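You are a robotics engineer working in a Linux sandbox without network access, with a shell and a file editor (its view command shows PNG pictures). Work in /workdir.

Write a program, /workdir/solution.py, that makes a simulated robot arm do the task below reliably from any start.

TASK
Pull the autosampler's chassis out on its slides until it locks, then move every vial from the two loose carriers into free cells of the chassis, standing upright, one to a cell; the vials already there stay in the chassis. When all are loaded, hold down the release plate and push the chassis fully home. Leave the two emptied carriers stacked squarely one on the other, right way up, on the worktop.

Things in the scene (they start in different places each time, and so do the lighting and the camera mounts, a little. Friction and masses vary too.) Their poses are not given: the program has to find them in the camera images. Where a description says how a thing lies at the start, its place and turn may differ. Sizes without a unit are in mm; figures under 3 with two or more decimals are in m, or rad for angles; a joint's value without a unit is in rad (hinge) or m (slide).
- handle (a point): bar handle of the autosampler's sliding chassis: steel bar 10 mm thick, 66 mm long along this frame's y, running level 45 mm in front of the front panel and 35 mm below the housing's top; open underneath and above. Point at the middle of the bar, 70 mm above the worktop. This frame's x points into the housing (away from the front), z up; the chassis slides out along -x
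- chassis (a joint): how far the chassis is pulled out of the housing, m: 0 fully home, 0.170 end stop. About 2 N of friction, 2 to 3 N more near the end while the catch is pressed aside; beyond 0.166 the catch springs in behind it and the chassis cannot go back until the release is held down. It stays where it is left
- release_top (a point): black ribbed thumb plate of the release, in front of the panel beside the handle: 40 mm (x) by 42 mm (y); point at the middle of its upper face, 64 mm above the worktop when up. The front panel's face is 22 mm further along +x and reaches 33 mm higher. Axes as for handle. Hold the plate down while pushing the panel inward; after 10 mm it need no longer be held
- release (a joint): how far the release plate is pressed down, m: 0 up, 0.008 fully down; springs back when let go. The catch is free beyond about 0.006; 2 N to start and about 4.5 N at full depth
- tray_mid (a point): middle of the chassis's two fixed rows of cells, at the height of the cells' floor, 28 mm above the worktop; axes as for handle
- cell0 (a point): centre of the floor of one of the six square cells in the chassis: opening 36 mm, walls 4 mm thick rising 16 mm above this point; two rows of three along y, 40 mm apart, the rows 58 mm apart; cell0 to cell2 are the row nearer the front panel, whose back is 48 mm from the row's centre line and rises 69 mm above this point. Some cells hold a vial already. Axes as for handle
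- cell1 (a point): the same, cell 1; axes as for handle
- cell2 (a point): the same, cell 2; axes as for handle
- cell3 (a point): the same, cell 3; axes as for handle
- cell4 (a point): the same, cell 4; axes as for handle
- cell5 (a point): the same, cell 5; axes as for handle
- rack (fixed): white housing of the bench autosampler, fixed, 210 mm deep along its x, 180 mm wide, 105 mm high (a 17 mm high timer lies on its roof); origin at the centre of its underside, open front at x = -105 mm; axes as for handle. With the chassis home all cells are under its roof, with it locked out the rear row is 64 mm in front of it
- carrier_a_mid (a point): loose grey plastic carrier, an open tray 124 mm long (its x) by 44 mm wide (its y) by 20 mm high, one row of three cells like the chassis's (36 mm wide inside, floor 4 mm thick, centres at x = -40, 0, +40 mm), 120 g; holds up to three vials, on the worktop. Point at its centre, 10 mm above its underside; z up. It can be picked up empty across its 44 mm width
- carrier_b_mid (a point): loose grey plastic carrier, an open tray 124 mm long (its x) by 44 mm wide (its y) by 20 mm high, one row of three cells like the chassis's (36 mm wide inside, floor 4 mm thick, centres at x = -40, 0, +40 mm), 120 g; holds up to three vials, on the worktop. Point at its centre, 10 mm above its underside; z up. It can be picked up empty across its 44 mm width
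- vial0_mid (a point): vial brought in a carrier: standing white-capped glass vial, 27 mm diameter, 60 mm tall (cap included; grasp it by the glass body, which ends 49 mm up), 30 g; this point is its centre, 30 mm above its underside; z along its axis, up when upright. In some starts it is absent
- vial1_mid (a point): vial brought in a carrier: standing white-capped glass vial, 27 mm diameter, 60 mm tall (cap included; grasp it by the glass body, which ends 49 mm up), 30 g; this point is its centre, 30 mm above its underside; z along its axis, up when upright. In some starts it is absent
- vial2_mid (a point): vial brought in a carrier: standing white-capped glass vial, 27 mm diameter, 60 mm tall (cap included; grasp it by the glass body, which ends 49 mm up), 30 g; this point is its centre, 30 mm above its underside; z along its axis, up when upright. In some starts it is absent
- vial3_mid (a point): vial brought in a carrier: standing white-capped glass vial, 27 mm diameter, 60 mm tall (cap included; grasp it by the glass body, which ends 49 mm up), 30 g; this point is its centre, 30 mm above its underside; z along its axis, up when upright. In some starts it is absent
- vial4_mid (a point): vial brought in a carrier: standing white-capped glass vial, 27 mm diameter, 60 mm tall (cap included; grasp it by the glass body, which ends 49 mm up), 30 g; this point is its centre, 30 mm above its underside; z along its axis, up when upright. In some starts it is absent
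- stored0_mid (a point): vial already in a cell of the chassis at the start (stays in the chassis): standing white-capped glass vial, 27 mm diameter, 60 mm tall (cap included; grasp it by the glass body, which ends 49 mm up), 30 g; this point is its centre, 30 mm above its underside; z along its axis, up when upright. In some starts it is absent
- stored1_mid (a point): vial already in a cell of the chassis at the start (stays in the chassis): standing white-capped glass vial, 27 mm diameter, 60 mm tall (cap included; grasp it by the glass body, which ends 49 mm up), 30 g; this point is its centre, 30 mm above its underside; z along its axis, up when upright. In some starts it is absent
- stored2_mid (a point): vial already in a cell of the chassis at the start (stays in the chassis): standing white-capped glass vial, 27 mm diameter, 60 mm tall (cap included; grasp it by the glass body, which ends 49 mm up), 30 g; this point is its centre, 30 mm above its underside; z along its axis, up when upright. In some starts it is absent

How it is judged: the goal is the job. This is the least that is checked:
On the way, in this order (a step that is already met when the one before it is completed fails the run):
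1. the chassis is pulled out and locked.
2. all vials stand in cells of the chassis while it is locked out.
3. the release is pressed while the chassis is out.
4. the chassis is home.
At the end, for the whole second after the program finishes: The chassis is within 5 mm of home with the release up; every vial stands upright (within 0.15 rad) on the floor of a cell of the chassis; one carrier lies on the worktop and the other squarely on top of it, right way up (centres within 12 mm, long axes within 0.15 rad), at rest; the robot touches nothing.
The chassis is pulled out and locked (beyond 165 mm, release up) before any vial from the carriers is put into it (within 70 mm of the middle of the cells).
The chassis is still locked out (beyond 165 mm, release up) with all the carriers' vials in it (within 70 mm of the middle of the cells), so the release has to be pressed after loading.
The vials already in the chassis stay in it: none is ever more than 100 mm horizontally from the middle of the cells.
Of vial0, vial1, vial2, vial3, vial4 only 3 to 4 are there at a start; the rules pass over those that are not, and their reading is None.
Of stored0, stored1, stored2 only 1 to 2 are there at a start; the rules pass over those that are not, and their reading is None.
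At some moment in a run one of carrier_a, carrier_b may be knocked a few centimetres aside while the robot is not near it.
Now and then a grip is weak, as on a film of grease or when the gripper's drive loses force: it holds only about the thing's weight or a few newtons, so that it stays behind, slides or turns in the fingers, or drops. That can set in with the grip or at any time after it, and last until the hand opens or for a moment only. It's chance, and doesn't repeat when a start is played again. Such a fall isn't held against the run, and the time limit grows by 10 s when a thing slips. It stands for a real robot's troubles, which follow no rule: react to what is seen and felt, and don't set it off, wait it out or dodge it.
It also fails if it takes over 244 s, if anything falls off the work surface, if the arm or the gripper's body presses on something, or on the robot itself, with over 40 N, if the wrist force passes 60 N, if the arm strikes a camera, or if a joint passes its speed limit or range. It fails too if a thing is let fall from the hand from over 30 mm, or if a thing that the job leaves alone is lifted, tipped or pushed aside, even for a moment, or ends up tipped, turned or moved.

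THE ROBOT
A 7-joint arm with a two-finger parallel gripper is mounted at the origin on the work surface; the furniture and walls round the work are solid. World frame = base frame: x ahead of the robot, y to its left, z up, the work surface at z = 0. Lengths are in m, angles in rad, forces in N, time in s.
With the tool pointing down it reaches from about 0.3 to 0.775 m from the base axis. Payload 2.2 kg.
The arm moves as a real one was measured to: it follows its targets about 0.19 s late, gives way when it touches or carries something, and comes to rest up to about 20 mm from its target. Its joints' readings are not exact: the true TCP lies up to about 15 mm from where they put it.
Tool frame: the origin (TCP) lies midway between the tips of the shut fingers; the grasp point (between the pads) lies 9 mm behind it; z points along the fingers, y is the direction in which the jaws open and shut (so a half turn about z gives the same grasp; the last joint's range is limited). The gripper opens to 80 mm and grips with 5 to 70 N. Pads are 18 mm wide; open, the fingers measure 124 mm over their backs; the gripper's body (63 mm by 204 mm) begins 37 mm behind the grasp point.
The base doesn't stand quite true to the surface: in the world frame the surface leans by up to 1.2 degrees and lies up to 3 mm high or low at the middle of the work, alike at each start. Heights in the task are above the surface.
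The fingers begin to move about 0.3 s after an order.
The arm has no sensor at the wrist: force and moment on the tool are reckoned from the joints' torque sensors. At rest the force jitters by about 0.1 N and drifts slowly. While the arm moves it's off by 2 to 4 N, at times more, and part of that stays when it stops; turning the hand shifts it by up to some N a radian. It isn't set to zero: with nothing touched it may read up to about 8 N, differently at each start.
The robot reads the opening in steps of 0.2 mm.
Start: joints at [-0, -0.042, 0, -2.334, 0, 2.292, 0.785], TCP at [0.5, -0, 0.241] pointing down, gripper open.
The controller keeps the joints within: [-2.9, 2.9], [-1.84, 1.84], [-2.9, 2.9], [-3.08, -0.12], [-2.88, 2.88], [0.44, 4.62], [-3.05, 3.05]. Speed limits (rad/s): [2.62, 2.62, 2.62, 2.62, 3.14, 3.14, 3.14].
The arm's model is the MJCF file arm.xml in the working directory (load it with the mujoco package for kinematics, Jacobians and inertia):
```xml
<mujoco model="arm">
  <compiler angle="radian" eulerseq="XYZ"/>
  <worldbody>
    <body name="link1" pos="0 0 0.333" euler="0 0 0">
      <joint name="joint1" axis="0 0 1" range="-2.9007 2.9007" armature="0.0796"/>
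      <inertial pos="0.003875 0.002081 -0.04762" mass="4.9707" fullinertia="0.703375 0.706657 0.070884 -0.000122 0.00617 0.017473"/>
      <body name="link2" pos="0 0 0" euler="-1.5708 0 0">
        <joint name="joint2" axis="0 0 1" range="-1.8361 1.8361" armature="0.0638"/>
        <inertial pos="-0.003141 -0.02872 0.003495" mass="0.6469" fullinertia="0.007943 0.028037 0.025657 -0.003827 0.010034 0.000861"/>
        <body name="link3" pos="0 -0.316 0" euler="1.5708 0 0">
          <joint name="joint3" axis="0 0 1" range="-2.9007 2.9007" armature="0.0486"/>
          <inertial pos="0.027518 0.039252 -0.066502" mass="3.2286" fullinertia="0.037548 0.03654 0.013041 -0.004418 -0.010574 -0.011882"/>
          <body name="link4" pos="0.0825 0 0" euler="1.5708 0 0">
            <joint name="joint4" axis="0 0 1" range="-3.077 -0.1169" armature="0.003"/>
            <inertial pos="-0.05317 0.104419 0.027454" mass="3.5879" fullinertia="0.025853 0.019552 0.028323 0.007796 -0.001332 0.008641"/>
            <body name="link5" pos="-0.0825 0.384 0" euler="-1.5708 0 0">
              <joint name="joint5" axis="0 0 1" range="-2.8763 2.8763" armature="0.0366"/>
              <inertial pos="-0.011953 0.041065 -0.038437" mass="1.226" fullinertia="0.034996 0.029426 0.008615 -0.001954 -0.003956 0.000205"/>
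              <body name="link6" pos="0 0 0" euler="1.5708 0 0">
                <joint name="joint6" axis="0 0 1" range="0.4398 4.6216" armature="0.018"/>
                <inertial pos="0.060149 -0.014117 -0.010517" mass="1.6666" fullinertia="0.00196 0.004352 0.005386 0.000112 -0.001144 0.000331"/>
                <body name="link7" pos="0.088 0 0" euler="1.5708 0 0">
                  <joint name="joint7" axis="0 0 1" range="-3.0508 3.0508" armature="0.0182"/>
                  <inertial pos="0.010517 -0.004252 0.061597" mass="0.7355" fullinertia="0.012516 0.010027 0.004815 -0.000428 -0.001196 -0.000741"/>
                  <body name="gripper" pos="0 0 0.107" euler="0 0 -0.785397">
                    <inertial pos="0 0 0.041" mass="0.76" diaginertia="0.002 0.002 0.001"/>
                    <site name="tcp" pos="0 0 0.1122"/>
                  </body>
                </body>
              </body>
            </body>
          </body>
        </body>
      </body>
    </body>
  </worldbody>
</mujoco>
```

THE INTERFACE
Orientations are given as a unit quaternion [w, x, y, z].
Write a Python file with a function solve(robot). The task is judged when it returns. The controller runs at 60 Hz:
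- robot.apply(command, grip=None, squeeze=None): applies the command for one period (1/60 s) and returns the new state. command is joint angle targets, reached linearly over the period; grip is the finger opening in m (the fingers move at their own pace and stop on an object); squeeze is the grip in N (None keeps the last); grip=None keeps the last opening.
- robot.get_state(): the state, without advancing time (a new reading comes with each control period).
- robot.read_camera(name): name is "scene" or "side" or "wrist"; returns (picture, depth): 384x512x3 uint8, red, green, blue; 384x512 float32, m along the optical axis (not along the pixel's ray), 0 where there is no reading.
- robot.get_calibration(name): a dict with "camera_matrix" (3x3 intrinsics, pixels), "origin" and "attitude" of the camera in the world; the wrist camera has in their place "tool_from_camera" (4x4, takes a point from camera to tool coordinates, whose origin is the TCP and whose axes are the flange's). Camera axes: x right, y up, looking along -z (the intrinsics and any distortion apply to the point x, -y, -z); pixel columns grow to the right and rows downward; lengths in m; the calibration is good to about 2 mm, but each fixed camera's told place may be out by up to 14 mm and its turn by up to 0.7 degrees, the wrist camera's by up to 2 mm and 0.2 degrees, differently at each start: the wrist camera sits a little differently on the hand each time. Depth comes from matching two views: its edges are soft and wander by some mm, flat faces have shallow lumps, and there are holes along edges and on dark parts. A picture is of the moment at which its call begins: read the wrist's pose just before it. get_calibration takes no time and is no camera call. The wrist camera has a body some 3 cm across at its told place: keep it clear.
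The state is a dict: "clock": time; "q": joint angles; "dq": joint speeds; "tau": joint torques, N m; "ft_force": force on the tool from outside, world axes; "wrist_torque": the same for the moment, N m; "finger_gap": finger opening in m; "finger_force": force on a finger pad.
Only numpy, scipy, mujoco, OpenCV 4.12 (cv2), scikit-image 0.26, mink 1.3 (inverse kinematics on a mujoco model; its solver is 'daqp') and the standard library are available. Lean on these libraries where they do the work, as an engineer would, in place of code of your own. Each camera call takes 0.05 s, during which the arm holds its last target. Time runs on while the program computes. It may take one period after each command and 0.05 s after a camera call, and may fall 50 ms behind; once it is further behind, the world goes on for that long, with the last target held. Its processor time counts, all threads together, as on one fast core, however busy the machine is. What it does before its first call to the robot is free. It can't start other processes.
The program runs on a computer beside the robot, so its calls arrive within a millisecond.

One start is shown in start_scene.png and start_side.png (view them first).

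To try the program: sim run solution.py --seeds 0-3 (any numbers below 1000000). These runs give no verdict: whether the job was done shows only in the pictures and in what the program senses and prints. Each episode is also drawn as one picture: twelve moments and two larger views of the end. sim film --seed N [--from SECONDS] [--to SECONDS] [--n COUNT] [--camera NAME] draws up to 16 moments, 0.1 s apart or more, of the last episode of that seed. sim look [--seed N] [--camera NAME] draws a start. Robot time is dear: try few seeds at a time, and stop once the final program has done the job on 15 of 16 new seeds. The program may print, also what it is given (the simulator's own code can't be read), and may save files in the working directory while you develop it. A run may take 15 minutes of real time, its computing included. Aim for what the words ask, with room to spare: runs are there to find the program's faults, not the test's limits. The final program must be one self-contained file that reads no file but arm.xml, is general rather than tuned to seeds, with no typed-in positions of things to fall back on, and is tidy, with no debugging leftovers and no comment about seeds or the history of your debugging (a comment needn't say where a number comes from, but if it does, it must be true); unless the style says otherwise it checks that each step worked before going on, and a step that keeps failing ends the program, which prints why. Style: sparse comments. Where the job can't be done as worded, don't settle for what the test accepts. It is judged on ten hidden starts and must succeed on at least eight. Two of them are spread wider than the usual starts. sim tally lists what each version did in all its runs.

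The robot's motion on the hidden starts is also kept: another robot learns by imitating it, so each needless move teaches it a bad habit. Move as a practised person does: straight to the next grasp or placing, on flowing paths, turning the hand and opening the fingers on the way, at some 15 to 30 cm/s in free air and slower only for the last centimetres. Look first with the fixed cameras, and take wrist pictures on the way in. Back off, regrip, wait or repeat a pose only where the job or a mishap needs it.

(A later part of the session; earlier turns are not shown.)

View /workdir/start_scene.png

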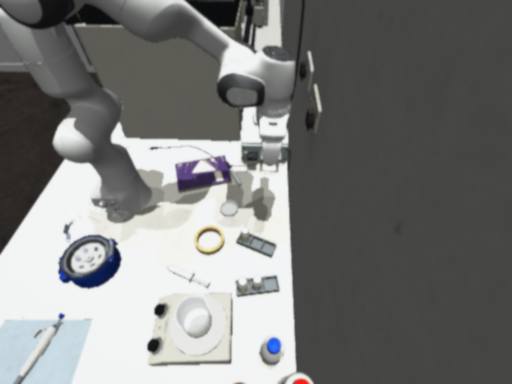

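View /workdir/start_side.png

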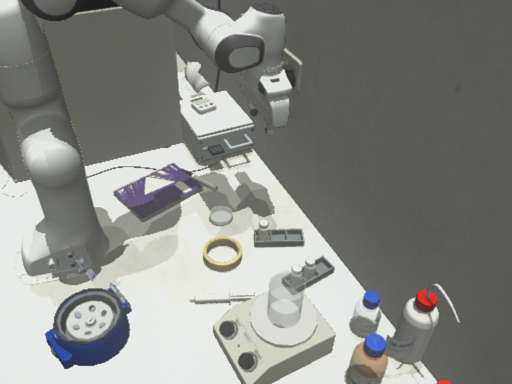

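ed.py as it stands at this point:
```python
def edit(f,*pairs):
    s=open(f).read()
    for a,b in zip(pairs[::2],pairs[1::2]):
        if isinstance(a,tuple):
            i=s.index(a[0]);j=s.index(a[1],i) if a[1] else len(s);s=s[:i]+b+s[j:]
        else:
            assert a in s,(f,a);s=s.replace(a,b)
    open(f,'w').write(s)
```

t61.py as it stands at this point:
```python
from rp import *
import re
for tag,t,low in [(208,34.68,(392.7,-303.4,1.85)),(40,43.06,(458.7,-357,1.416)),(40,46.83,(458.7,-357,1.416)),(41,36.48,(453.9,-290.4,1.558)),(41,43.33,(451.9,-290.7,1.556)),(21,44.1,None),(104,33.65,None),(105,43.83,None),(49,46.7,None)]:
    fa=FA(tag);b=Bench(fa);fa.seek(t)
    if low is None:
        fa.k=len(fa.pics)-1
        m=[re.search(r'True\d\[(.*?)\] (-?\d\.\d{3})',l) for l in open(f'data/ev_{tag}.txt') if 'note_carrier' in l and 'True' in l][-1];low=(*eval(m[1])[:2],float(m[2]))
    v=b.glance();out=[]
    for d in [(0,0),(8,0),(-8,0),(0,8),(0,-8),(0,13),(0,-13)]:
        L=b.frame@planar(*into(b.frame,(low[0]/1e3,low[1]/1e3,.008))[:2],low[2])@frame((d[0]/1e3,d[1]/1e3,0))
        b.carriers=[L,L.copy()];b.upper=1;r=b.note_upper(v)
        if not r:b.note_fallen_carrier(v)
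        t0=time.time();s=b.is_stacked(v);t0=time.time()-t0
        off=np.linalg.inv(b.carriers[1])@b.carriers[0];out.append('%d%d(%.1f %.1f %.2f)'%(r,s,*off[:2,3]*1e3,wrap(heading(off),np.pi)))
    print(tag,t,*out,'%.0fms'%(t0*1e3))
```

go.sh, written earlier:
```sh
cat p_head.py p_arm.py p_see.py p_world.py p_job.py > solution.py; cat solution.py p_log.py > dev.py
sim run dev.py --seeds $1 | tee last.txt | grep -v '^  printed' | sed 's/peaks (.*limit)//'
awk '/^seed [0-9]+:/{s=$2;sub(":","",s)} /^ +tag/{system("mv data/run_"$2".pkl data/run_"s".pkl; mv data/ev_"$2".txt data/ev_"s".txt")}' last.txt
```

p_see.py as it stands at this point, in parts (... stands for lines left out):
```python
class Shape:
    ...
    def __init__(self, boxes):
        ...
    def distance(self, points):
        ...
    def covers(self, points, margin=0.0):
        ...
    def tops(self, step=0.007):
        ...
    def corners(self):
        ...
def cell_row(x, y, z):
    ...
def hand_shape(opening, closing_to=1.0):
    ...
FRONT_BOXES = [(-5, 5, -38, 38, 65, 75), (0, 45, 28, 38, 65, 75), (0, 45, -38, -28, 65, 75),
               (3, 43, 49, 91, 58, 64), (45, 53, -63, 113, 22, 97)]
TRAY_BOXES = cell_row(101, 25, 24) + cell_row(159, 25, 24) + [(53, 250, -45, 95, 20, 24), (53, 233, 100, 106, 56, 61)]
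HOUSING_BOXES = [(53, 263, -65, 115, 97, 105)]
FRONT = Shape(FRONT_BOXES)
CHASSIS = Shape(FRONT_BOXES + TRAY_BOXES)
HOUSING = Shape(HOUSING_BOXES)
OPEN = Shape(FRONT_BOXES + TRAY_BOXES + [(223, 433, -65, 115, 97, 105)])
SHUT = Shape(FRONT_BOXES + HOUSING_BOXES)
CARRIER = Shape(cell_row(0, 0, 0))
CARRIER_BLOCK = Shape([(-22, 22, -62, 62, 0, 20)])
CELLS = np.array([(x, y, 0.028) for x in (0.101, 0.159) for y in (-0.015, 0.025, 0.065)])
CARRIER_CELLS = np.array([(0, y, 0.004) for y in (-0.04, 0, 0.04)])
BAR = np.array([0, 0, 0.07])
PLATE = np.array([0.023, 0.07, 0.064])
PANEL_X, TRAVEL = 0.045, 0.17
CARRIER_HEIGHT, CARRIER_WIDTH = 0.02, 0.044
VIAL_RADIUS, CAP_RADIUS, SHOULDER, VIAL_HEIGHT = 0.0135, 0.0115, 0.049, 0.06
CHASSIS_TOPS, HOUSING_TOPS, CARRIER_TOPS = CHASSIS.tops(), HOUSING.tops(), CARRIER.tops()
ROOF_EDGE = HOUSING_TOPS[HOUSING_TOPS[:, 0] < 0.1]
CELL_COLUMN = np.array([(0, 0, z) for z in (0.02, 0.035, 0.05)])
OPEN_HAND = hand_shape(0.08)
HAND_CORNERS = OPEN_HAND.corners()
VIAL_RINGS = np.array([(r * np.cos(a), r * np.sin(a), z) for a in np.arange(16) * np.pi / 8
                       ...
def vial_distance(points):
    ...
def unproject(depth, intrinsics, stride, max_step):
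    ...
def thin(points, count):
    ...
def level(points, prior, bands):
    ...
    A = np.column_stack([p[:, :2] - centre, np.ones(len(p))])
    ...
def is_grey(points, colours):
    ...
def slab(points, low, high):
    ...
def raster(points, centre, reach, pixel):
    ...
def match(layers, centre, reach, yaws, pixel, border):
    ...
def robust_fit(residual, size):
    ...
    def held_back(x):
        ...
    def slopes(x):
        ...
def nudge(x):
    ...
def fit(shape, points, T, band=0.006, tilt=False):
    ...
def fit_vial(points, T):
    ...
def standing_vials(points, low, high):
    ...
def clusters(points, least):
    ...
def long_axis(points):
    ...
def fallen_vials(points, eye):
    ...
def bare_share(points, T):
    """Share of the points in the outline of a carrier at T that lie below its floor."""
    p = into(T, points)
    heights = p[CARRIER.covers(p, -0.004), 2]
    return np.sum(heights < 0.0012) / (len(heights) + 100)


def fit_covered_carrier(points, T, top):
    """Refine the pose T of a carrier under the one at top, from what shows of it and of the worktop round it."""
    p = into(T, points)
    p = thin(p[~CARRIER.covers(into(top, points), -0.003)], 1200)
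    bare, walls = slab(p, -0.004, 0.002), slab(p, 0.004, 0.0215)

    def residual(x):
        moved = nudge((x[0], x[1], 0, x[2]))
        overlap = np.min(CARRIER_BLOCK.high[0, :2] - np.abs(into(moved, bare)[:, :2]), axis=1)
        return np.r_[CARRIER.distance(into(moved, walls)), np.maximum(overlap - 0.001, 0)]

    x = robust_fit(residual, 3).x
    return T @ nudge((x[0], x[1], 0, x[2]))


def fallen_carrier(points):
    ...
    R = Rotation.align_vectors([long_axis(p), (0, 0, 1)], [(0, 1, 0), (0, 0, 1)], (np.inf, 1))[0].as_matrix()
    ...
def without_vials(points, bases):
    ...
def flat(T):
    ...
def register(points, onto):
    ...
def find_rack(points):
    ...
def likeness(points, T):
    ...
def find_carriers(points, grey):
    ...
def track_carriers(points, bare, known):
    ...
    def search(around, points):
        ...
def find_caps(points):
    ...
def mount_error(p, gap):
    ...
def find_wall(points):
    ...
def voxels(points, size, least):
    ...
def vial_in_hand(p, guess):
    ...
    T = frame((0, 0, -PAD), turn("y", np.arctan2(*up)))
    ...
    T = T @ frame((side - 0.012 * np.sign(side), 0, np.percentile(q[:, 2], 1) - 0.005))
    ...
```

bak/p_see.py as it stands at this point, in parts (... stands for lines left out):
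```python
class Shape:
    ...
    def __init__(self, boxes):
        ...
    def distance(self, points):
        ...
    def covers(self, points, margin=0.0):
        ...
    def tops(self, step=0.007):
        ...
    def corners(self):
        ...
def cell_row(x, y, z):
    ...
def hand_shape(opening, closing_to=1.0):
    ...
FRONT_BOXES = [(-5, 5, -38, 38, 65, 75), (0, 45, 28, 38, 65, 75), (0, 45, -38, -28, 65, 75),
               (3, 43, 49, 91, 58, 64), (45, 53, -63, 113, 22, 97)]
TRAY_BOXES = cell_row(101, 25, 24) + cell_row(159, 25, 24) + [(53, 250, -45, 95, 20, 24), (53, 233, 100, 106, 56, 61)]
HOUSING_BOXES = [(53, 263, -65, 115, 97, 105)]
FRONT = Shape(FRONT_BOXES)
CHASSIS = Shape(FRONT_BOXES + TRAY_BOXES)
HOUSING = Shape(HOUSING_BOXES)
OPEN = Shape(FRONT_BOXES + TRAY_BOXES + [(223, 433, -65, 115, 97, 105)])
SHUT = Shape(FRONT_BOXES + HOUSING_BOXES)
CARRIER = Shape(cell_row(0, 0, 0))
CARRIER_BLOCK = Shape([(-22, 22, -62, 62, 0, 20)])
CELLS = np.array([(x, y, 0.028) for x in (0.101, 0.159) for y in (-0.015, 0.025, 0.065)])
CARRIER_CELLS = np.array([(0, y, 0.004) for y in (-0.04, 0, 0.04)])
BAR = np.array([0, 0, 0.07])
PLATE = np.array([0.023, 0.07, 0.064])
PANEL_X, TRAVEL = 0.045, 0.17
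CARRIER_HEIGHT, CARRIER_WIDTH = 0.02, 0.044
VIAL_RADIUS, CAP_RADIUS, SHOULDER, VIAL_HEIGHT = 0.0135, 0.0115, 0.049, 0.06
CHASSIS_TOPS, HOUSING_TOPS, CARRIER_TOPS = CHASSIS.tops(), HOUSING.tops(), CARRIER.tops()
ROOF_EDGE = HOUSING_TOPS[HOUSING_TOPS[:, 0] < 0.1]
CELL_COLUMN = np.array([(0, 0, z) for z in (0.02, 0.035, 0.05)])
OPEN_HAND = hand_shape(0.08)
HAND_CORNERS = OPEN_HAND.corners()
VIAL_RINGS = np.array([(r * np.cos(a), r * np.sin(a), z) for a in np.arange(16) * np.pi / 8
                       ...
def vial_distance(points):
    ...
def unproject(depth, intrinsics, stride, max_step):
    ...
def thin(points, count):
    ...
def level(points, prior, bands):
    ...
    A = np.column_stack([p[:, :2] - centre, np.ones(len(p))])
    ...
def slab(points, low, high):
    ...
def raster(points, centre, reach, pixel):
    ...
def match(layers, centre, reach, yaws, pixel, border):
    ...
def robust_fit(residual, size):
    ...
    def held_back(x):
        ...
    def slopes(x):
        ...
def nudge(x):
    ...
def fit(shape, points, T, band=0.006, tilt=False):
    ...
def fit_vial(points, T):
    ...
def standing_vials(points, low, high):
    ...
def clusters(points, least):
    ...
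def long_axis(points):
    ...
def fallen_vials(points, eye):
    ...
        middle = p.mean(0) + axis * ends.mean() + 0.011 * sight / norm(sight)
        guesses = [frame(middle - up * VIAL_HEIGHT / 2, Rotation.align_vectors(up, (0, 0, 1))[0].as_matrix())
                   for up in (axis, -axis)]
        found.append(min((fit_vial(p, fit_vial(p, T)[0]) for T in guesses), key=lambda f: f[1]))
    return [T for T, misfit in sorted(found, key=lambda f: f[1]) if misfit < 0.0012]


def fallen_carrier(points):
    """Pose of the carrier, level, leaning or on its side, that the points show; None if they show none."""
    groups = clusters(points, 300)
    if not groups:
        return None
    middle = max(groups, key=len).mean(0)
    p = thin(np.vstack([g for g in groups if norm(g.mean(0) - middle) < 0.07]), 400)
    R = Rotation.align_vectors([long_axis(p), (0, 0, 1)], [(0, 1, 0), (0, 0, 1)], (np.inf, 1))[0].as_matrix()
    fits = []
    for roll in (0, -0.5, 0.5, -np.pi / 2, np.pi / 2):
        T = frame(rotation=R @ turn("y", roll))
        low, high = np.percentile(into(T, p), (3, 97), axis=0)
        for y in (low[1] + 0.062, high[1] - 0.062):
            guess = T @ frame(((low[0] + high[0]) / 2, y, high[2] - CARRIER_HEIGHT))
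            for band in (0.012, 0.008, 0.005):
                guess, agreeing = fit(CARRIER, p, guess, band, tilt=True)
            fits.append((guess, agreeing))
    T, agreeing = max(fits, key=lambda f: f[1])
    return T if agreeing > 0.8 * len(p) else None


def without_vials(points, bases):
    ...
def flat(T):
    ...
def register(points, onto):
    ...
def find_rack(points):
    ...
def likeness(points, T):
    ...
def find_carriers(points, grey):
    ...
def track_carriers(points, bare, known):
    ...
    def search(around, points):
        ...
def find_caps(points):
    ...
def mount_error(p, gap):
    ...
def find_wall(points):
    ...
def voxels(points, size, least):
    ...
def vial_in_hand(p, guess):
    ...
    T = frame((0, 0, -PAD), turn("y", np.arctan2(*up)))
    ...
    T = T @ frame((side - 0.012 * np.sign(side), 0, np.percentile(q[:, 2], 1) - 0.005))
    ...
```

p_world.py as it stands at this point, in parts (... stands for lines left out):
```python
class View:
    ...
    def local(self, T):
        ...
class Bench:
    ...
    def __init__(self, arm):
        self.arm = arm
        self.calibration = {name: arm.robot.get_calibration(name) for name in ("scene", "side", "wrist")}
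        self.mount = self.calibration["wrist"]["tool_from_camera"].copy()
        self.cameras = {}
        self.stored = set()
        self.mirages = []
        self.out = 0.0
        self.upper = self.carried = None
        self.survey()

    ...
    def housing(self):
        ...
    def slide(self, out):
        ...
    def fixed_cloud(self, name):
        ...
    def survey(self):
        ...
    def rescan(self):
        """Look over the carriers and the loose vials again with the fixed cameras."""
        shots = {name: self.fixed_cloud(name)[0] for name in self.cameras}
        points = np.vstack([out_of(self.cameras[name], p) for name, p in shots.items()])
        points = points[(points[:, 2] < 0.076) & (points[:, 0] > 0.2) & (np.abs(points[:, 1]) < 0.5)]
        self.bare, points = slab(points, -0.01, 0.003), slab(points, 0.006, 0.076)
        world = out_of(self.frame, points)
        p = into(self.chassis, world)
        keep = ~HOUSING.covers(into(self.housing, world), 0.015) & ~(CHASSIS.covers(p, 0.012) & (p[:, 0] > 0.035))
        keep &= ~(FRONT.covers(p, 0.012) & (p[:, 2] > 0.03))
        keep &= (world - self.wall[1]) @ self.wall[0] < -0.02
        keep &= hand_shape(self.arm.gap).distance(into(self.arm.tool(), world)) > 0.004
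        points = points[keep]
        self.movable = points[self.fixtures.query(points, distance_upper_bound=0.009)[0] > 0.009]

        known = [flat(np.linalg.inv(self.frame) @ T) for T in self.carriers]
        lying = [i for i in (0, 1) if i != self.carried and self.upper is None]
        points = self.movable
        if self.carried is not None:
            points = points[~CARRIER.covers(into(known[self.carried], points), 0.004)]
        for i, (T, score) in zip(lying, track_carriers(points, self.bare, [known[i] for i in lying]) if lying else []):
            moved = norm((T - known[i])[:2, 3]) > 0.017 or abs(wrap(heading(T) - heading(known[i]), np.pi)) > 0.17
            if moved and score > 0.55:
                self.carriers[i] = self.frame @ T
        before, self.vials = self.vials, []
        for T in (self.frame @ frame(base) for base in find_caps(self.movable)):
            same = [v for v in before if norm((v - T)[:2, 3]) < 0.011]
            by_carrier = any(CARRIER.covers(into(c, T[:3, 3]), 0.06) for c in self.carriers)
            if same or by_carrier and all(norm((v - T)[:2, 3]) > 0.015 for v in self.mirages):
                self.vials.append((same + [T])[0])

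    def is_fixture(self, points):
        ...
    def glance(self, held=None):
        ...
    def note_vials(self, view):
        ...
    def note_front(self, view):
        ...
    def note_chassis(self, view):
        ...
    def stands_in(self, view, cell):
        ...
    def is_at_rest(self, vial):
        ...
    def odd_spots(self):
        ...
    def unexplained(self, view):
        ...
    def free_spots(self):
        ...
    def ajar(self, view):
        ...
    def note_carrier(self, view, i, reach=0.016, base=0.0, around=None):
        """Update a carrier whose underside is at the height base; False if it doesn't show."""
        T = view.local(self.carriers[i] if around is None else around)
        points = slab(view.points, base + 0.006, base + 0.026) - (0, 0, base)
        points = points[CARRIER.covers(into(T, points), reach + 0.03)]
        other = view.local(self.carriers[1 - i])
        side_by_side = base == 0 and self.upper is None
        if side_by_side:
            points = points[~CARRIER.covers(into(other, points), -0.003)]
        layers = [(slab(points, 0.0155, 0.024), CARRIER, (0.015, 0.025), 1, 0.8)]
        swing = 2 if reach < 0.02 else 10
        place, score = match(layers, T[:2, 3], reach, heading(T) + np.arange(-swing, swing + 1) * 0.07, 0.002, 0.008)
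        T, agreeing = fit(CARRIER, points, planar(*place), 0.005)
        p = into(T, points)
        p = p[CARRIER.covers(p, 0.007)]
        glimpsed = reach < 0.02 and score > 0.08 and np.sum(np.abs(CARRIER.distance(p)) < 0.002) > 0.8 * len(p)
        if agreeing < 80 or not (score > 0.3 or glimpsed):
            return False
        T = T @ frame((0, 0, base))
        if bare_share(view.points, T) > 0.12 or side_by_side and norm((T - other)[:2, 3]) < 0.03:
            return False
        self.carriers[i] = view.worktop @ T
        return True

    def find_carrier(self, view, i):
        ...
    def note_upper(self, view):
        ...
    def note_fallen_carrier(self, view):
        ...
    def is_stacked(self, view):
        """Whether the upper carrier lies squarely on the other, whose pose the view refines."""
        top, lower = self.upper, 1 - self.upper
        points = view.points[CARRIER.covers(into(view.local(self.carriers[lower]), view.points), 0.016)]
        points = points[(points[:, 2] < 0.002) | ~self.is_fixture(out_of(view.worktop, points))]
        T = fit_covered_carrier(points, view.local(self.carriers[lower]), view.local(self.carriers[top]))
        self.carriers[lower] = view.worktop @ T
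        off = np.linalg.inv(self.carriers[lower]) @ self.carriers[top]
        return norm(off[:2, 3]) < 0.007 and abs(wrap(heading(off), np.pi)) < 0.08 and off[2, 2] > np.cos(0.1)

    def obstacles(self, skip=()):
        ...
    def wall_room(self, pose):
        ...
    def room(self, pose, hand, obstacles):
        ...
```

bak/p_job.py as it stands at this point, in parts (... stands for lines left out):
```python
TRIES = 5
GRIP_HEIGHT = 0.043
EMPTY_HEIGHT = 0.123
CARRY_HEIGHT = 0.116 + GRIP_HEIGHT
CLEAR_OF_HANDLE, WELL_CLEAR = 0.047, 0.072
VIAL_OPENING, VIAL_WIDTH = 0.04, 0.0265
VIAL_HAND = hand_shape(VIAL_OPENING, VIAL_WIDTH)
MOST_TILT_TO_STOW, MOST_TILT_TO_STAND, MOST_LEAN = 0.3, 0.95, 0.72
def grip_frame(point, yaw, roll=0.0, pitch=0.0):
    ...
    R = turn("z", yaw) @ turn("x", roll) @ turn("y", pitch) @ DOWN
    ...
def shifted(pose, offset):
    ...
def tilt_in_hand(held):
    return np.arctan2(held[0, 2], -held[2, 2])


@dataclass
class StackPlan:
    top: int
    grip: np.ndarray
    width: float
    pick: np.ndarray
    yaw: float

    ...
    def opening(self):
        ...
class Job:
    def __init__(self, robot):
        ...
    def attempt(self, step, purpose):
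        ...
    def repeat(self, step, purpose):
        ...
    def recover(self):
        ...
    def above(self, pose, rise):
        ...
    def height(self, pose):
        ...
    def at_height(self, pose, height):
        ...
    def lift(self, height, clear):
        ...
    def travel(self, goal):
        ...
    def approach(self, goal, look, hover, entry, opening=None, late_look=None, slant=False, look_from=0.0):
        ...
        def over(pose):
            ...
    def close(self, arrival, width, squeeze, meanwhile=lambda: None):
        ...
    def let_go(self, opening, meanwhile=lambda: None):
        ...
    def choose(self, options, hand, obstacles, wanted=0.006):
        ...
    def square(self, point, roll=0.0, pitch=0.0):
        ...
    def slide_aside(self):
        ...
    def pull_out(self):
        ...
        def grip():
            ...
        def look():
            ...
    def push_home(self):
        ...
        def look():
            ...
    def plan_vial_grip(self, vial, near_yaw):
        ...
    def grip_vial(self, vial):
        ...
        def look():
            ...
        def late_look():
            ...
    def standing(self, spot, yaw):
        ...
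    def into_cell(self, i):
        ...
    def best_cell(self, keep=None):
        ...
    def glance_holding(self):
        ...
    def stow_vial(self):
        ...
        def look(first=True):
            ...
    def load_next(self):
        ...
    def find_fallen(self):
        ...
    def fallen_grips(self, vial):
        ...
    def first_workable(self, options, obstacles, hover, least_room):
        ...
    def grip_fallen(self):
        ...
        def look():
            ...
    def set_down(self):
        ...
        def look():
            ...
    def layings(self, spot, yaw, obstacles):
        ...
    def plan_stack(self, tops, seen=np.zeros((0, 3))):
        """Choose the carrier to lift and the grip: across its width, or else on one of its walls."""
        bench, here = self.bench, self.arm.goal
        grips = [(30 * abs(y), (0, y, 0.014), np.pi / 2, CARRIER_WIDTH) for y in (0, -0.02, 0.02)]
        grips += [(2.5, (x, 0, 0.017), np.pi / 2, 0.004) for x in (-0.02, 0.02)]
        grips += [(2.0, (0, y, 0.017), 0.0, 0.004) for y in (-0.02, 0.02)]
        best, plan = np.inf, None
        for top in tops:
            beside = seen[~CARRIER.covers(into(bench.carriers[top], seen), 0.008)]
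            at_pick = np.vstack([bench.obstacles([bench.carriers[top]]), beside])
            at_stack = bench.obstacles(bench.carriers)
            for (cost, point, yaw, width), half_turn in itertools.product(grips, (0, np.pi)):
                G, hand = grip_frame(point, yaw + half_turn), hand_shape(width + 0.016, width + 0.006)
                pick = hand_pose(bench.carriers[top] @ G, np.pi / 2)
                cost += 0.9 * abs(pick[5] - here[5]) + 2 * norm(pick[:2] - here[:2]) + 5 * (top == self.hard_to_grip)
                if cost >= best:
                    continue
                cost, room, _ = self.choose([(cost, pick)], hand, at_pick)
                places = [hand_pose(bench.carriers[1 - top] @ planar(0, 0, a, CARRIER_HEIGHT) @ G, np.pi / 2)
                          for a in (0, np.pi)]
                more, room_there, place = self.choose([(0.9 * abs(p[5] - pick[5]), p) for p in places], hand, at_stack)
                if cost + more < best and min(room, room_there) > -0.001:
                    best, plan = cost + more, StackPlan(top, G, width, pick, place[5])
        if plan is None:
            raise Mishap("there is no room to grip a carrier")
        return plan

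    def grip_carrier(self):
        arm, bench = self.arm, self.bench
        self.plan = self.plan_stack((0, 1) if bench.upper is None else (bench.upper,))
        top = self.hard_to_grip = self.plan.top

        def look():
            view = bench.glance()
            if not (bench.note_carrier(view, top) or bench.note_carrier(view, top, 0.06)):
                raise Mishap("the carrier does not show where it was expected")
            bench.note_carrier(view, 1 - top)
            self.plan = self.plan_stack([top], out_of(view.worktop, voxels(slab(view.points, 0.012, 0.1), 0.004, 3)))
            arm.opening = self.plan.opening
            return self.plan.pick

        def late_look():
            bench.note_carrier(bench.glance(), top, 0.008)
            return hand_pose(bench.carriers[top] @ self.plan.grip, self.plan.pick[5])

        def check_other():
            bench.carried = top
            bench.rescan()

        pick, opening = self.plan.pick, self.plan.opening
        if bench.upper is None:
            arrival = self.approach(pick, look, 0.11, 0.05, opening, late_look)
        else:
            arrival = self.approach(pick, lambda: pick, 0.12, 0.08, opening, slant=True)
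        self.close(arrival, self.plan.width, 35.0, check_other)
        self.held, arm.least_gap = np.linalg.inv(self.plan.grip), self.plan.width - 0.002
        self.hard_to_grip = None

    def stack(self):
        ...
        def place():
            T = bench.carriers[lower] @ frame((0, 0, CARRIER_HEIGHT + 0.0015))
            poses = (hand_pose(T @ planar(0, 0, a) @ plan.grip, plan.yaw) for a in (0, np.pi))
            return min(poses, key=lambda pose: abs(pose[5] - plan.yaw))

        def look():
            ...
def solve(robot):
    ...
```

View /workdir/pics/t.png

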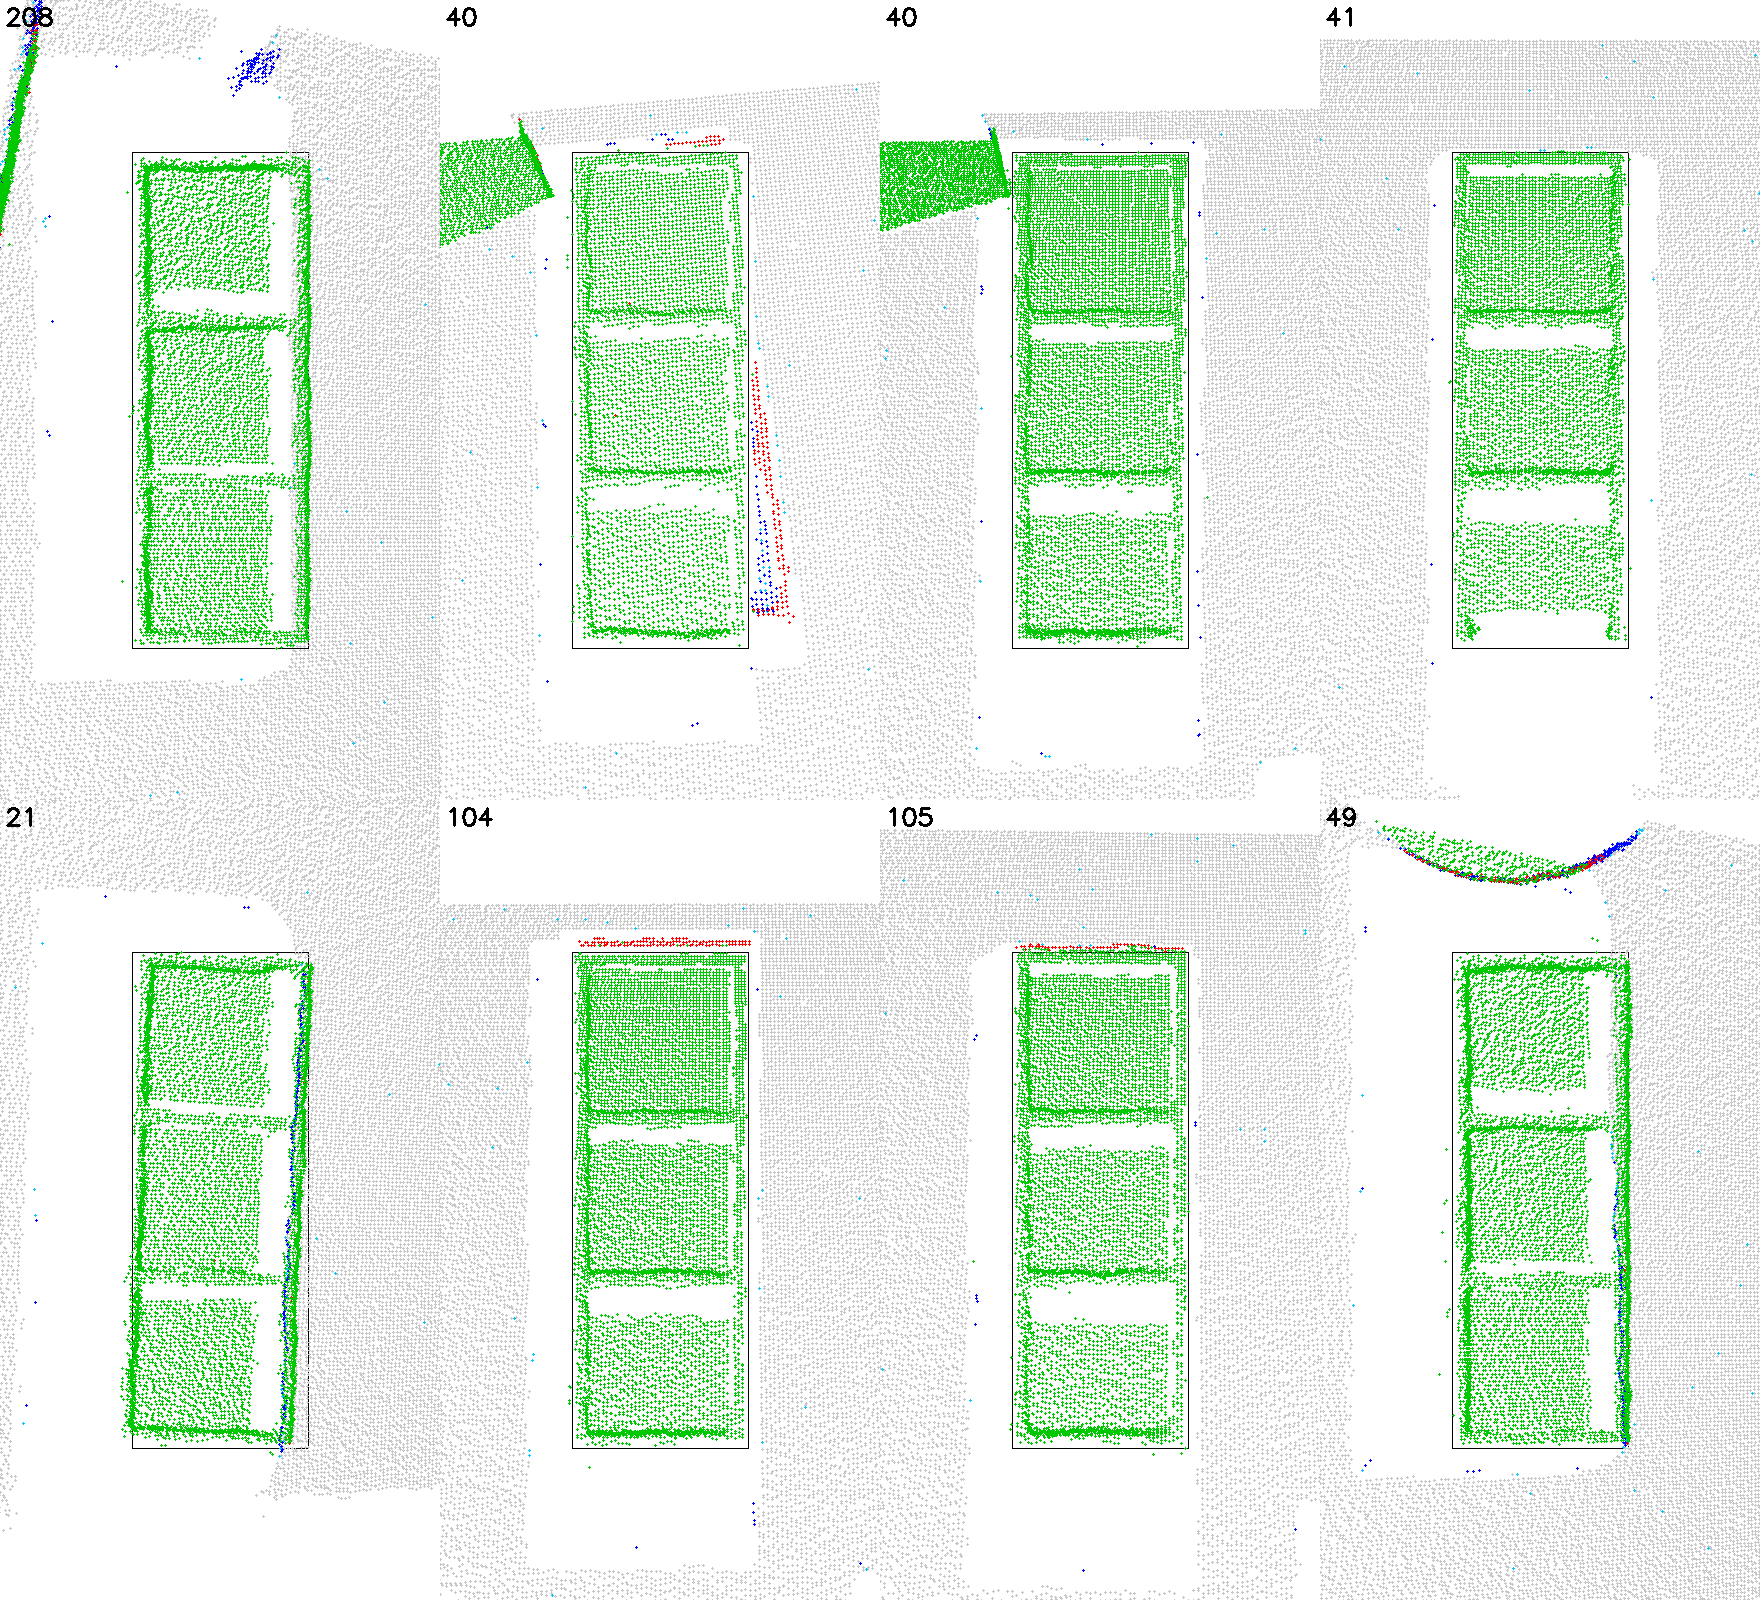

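```bash
cd /workdir && python - <<'E'
from ed import edit
edit('p_see.py',("def fit_covered_carrier","def fallen_carrier"),"")
edit('p_world.py',
("        points = view.points[CARRIER.covers(into(view.local(self.carriers[lower])","        off = np.linalg.inv(self.carriers[lower])"),
'''        points = slab(view.points, 0.004, 0.0215)
        p = into(view.local(self.carriers[top]), points)
        points = points[~CARRIER.covers(p, -0.003) & (CARRIER.covers(p, 0.002) | (p[:, 2] > 0.017))]
        points = points[~self.is_fixture(out_of(view.worktop, points))]
        T, agreeing = fit(CARRIER, points, view.local(self.carriers[lower]), 0.02)
        if agreeing > 60:
            self.carriers[lower] = view.worktop @ flat(T)
''',
"        self.mirages = []\n","        self.mirages = []\n        self.seen_close = [False, False]\n",
"                self.carriers[i] = self.frame @ T\n","                self.carriers[i], self.seen_close[i] = self.frame @ T, False\n",
"        self.carriers[i] = view.worktop @ T\n        return True\n\n    def find_carrier","        self.carriers[i], self.seen_close[i] = view.worktop @ T, True\n        return True\n\n    def find_carrier")
edit('p_job.py',
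"    pick: np.ndarray\n    yaw: float\n","    pick: np.ndarray\n    place: np.ndarray\n",
"StackPlan(top, G, width, pick, place[5])","StackPlan(top, G, width, pick, place)",
"@ plan.grip, plan.yaw) for","@ plan.grip, plan.place[5]) for","abs(pose[5] - plan.yaw))","abs(pose[5] - plan.place[5]))",
"                cost += 0.9 * abs(pick[5] - here[5]) + 2 * norm(pick[:2] - here[:2]) + 5 * (top == self.hard_to_grip)\n",
"                cost += 0.9 * abs(pick[5] - here[5]) + 2 * norm(pick[:2] - here[:2])\n                cost += 5 * (top == self.hard_to_grip) + 2 * (not bench.seen_close[1 - top])\n",
'''        top = self.hard_to_grip = self.plan.top
''','''        top = self.hard_to_grip = self.plan.top
        if bench.upper is None and not bench.seen_close[1 - top]:
            # The held carrier may hide the other, so that one is looked at first.
            arm.run(self.travel(self.at_height(self.plan.place, 0.13))[0] - 0.3)
            if not bench.find_carrier(bench.glance(), 1 - top):
                raise Mishap("the other carrier does not show where it was expected")
''')
E
python t61.py
```

```text
208 34.68 11(-0.5 -1.5 0.00) 10(7.5 -1.5 0.00) 10(-8.5 -1.5 0.00) 11(-0.5 6.5 0.00) 10(-0.5 -9.5 0.00) 10(-0.5 11.5 0.00) 10(-0.4 -14.5 0.00) 1ms
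40 43.06 10(2.7 3.4 0.18) 10(2.1 3.4 0.16) 10(2.1 3.7 0.17) 10(2.2 4.9 0.18) 10(2.0 4.8 0.17) 10(2.3 5.0 0.18) 10(2.2 2.7 0.16) 7ms
40 46.83 11(-2.2 -1.6 0.01) 11(5.8 -1.5 0.01) 10(-10.0 -1.7 0.01) 11(-2.3 6.3 0.01) 10(-2.0 -9.6 0.01) 10(-2.2 11.4 0.01) 10(-1.9 -14.6 0.01) 1ms
41 36.48 00(21.1 0.2 -0.00) 00(11.6 0.1 0.01) 00(23.1 0.1 0.00) 00(20.9 -2.9 -0.00) 00(16.4 -3.4 -0.06) 00(15.4 1.0 0.03) 00(21.5 -0.2 -0.01) 19ms
41 43.33 11(1.6 -1.3 -0.00) 10(9.6 -1.3 -0.00) 11(-6.4 -1.3 -0.00) 11(1.6 6.7 -0.00) 10(1.6 -9.3 -0.00) 10(1.6 11.7 -0.00) 10(1.6 -14.3 -0.00) 1ms
21 44.1 11(-0.1 1.3 -0.06) 11(-3.6 -0.3 -0.05) 11(-2.3 0.9 0.01) 11(1.8 4.6 -0.01) 11(0.0 -4.1 -0.05) 10(1.8 8.6 -0.01) 11(-0.0 -4.5 -0.05) 7ms
104 33.65 11(-0.1 2.6 -0.01) 11(2.2 2.5 -0.01) 11(0.1 2.5 -0.00) 11(-0.2 2.7 -0.01) 11(-0.1 2.7 -0.01) 11(0.2 2.6 -0.00) 11(-0.1 2.7 -0.01) 7ms
105 43.83 11(1.6 1.3 -0.00) 11(1.6 1.3 -0.00) 11(1.5 1.3 0.00) 11(1.8 5.2 0.00) 11(1.7 5.2 0.00) 11(1.6 1.3 -0.00) 11(1.7 1.1 0.00) 6ms
49 46.7 11(1.5 1.0 0.02) 11(-2.2 0.1 0.02) 11(1.6 1.0 0.02) 11(1.6 3.4 0.02) 11(1.7 -6.6 0.02) 11(1.7 5.4 0.02) 10(1.9 -11.6 0.02) 8ms
```

```bash
cd /workdir && sed -i 's/abs(wrap(heading(off), np.pi)) < 0.08 and/abs(wrap(heading(off), np.pi)) < 0.1 and/' p_world.py && bash go.sh 208,49 && awk '$1>27' data/ev_208.txt | cut -c1-170; python lg.py 208 27 40
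```

View /workdir/pics/w.png

```text
seed 208: ran (36.76 s, 1.16 s of it while the program computed)
  : {'wrist_N': 12.27, 'joint_speed': 0.62}
    tag 882837
     35.38 is_stacked        8ms !!! True[1.6, -0.4, -19.9] 0.001
    Done: the vials are loaded, the chassis is home and the carriers are stacked.
seed 49: ran (43.93 s, 1.06 s of it while the program computed)
  : {'wrist_N': 12.75, 'joint_speed': 0.73}
    tag 174632
     42.54 is_stacked       12ms !!! True[-0.8, -0.9, -20.0] 0.002
    Done: the vials are loaded, the chassis is home and the carriers are stacked.
seed 49 drawn, picture: /workdir/pics/film_125_49.png
seed 208 drawn, picture: /workdir/pics/film_125_208.png
2 run
 28.24 rescan          123ms carriers [392.7, -307.4, 9.4] 1.851 [491.9, -151.2, 7.8] 2.082 vials 
 28.73 glance           19ms 
 28.80 plan_stack       59ms (0, array([ 0.   , -0.02 ,  0.008]), 0.004, array([ 0.4113, -0.3015,  0.0269, -0.0208, -0.0341,  1.851 ,  0.    ]))
 31.13 glance           15ms 
 31.20 note_carrier     20ms True0[387.2, -311.6, 8.1] 1.849
 31.20 note_carrier     31ms True1[487.6, -152.8, 6.6] 2.063
 31.20 plan_stack       51ms (0, array([ 0.   , -0.02 ,  0.008]), 0.004, array([ 0.406 , -0.3057,  0.0255, -0.0268, -0.0256,  1.8488,  0.    ]))
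 31.82 glance           13ms 
 31.89 note_carrier     28ms True0[386.7, -311.1, 7.8] 1.849
 32.41 rescan           61ms carriers [386.7, -311.1, 7.8] 1.849 [487.6, -152.8, 6.6] 2.063 vials 
 31.89 close           193ms None gap 0.0037 f 35.0 lag [-0.4, -0.2, 0.2]
 33.66 glance           23ms 
 33.73 note_carrier     24ms True1[489.8, -151.4, 7.4] 2.080
 35.31 glance           13ms 
 35.38 note_carrier     39ms True0[489.3, -150.4, 27.8] 2.075
 35.38 is_stacked        8ms !!! True[1.6, -0.4, -19.9] 0.001
```

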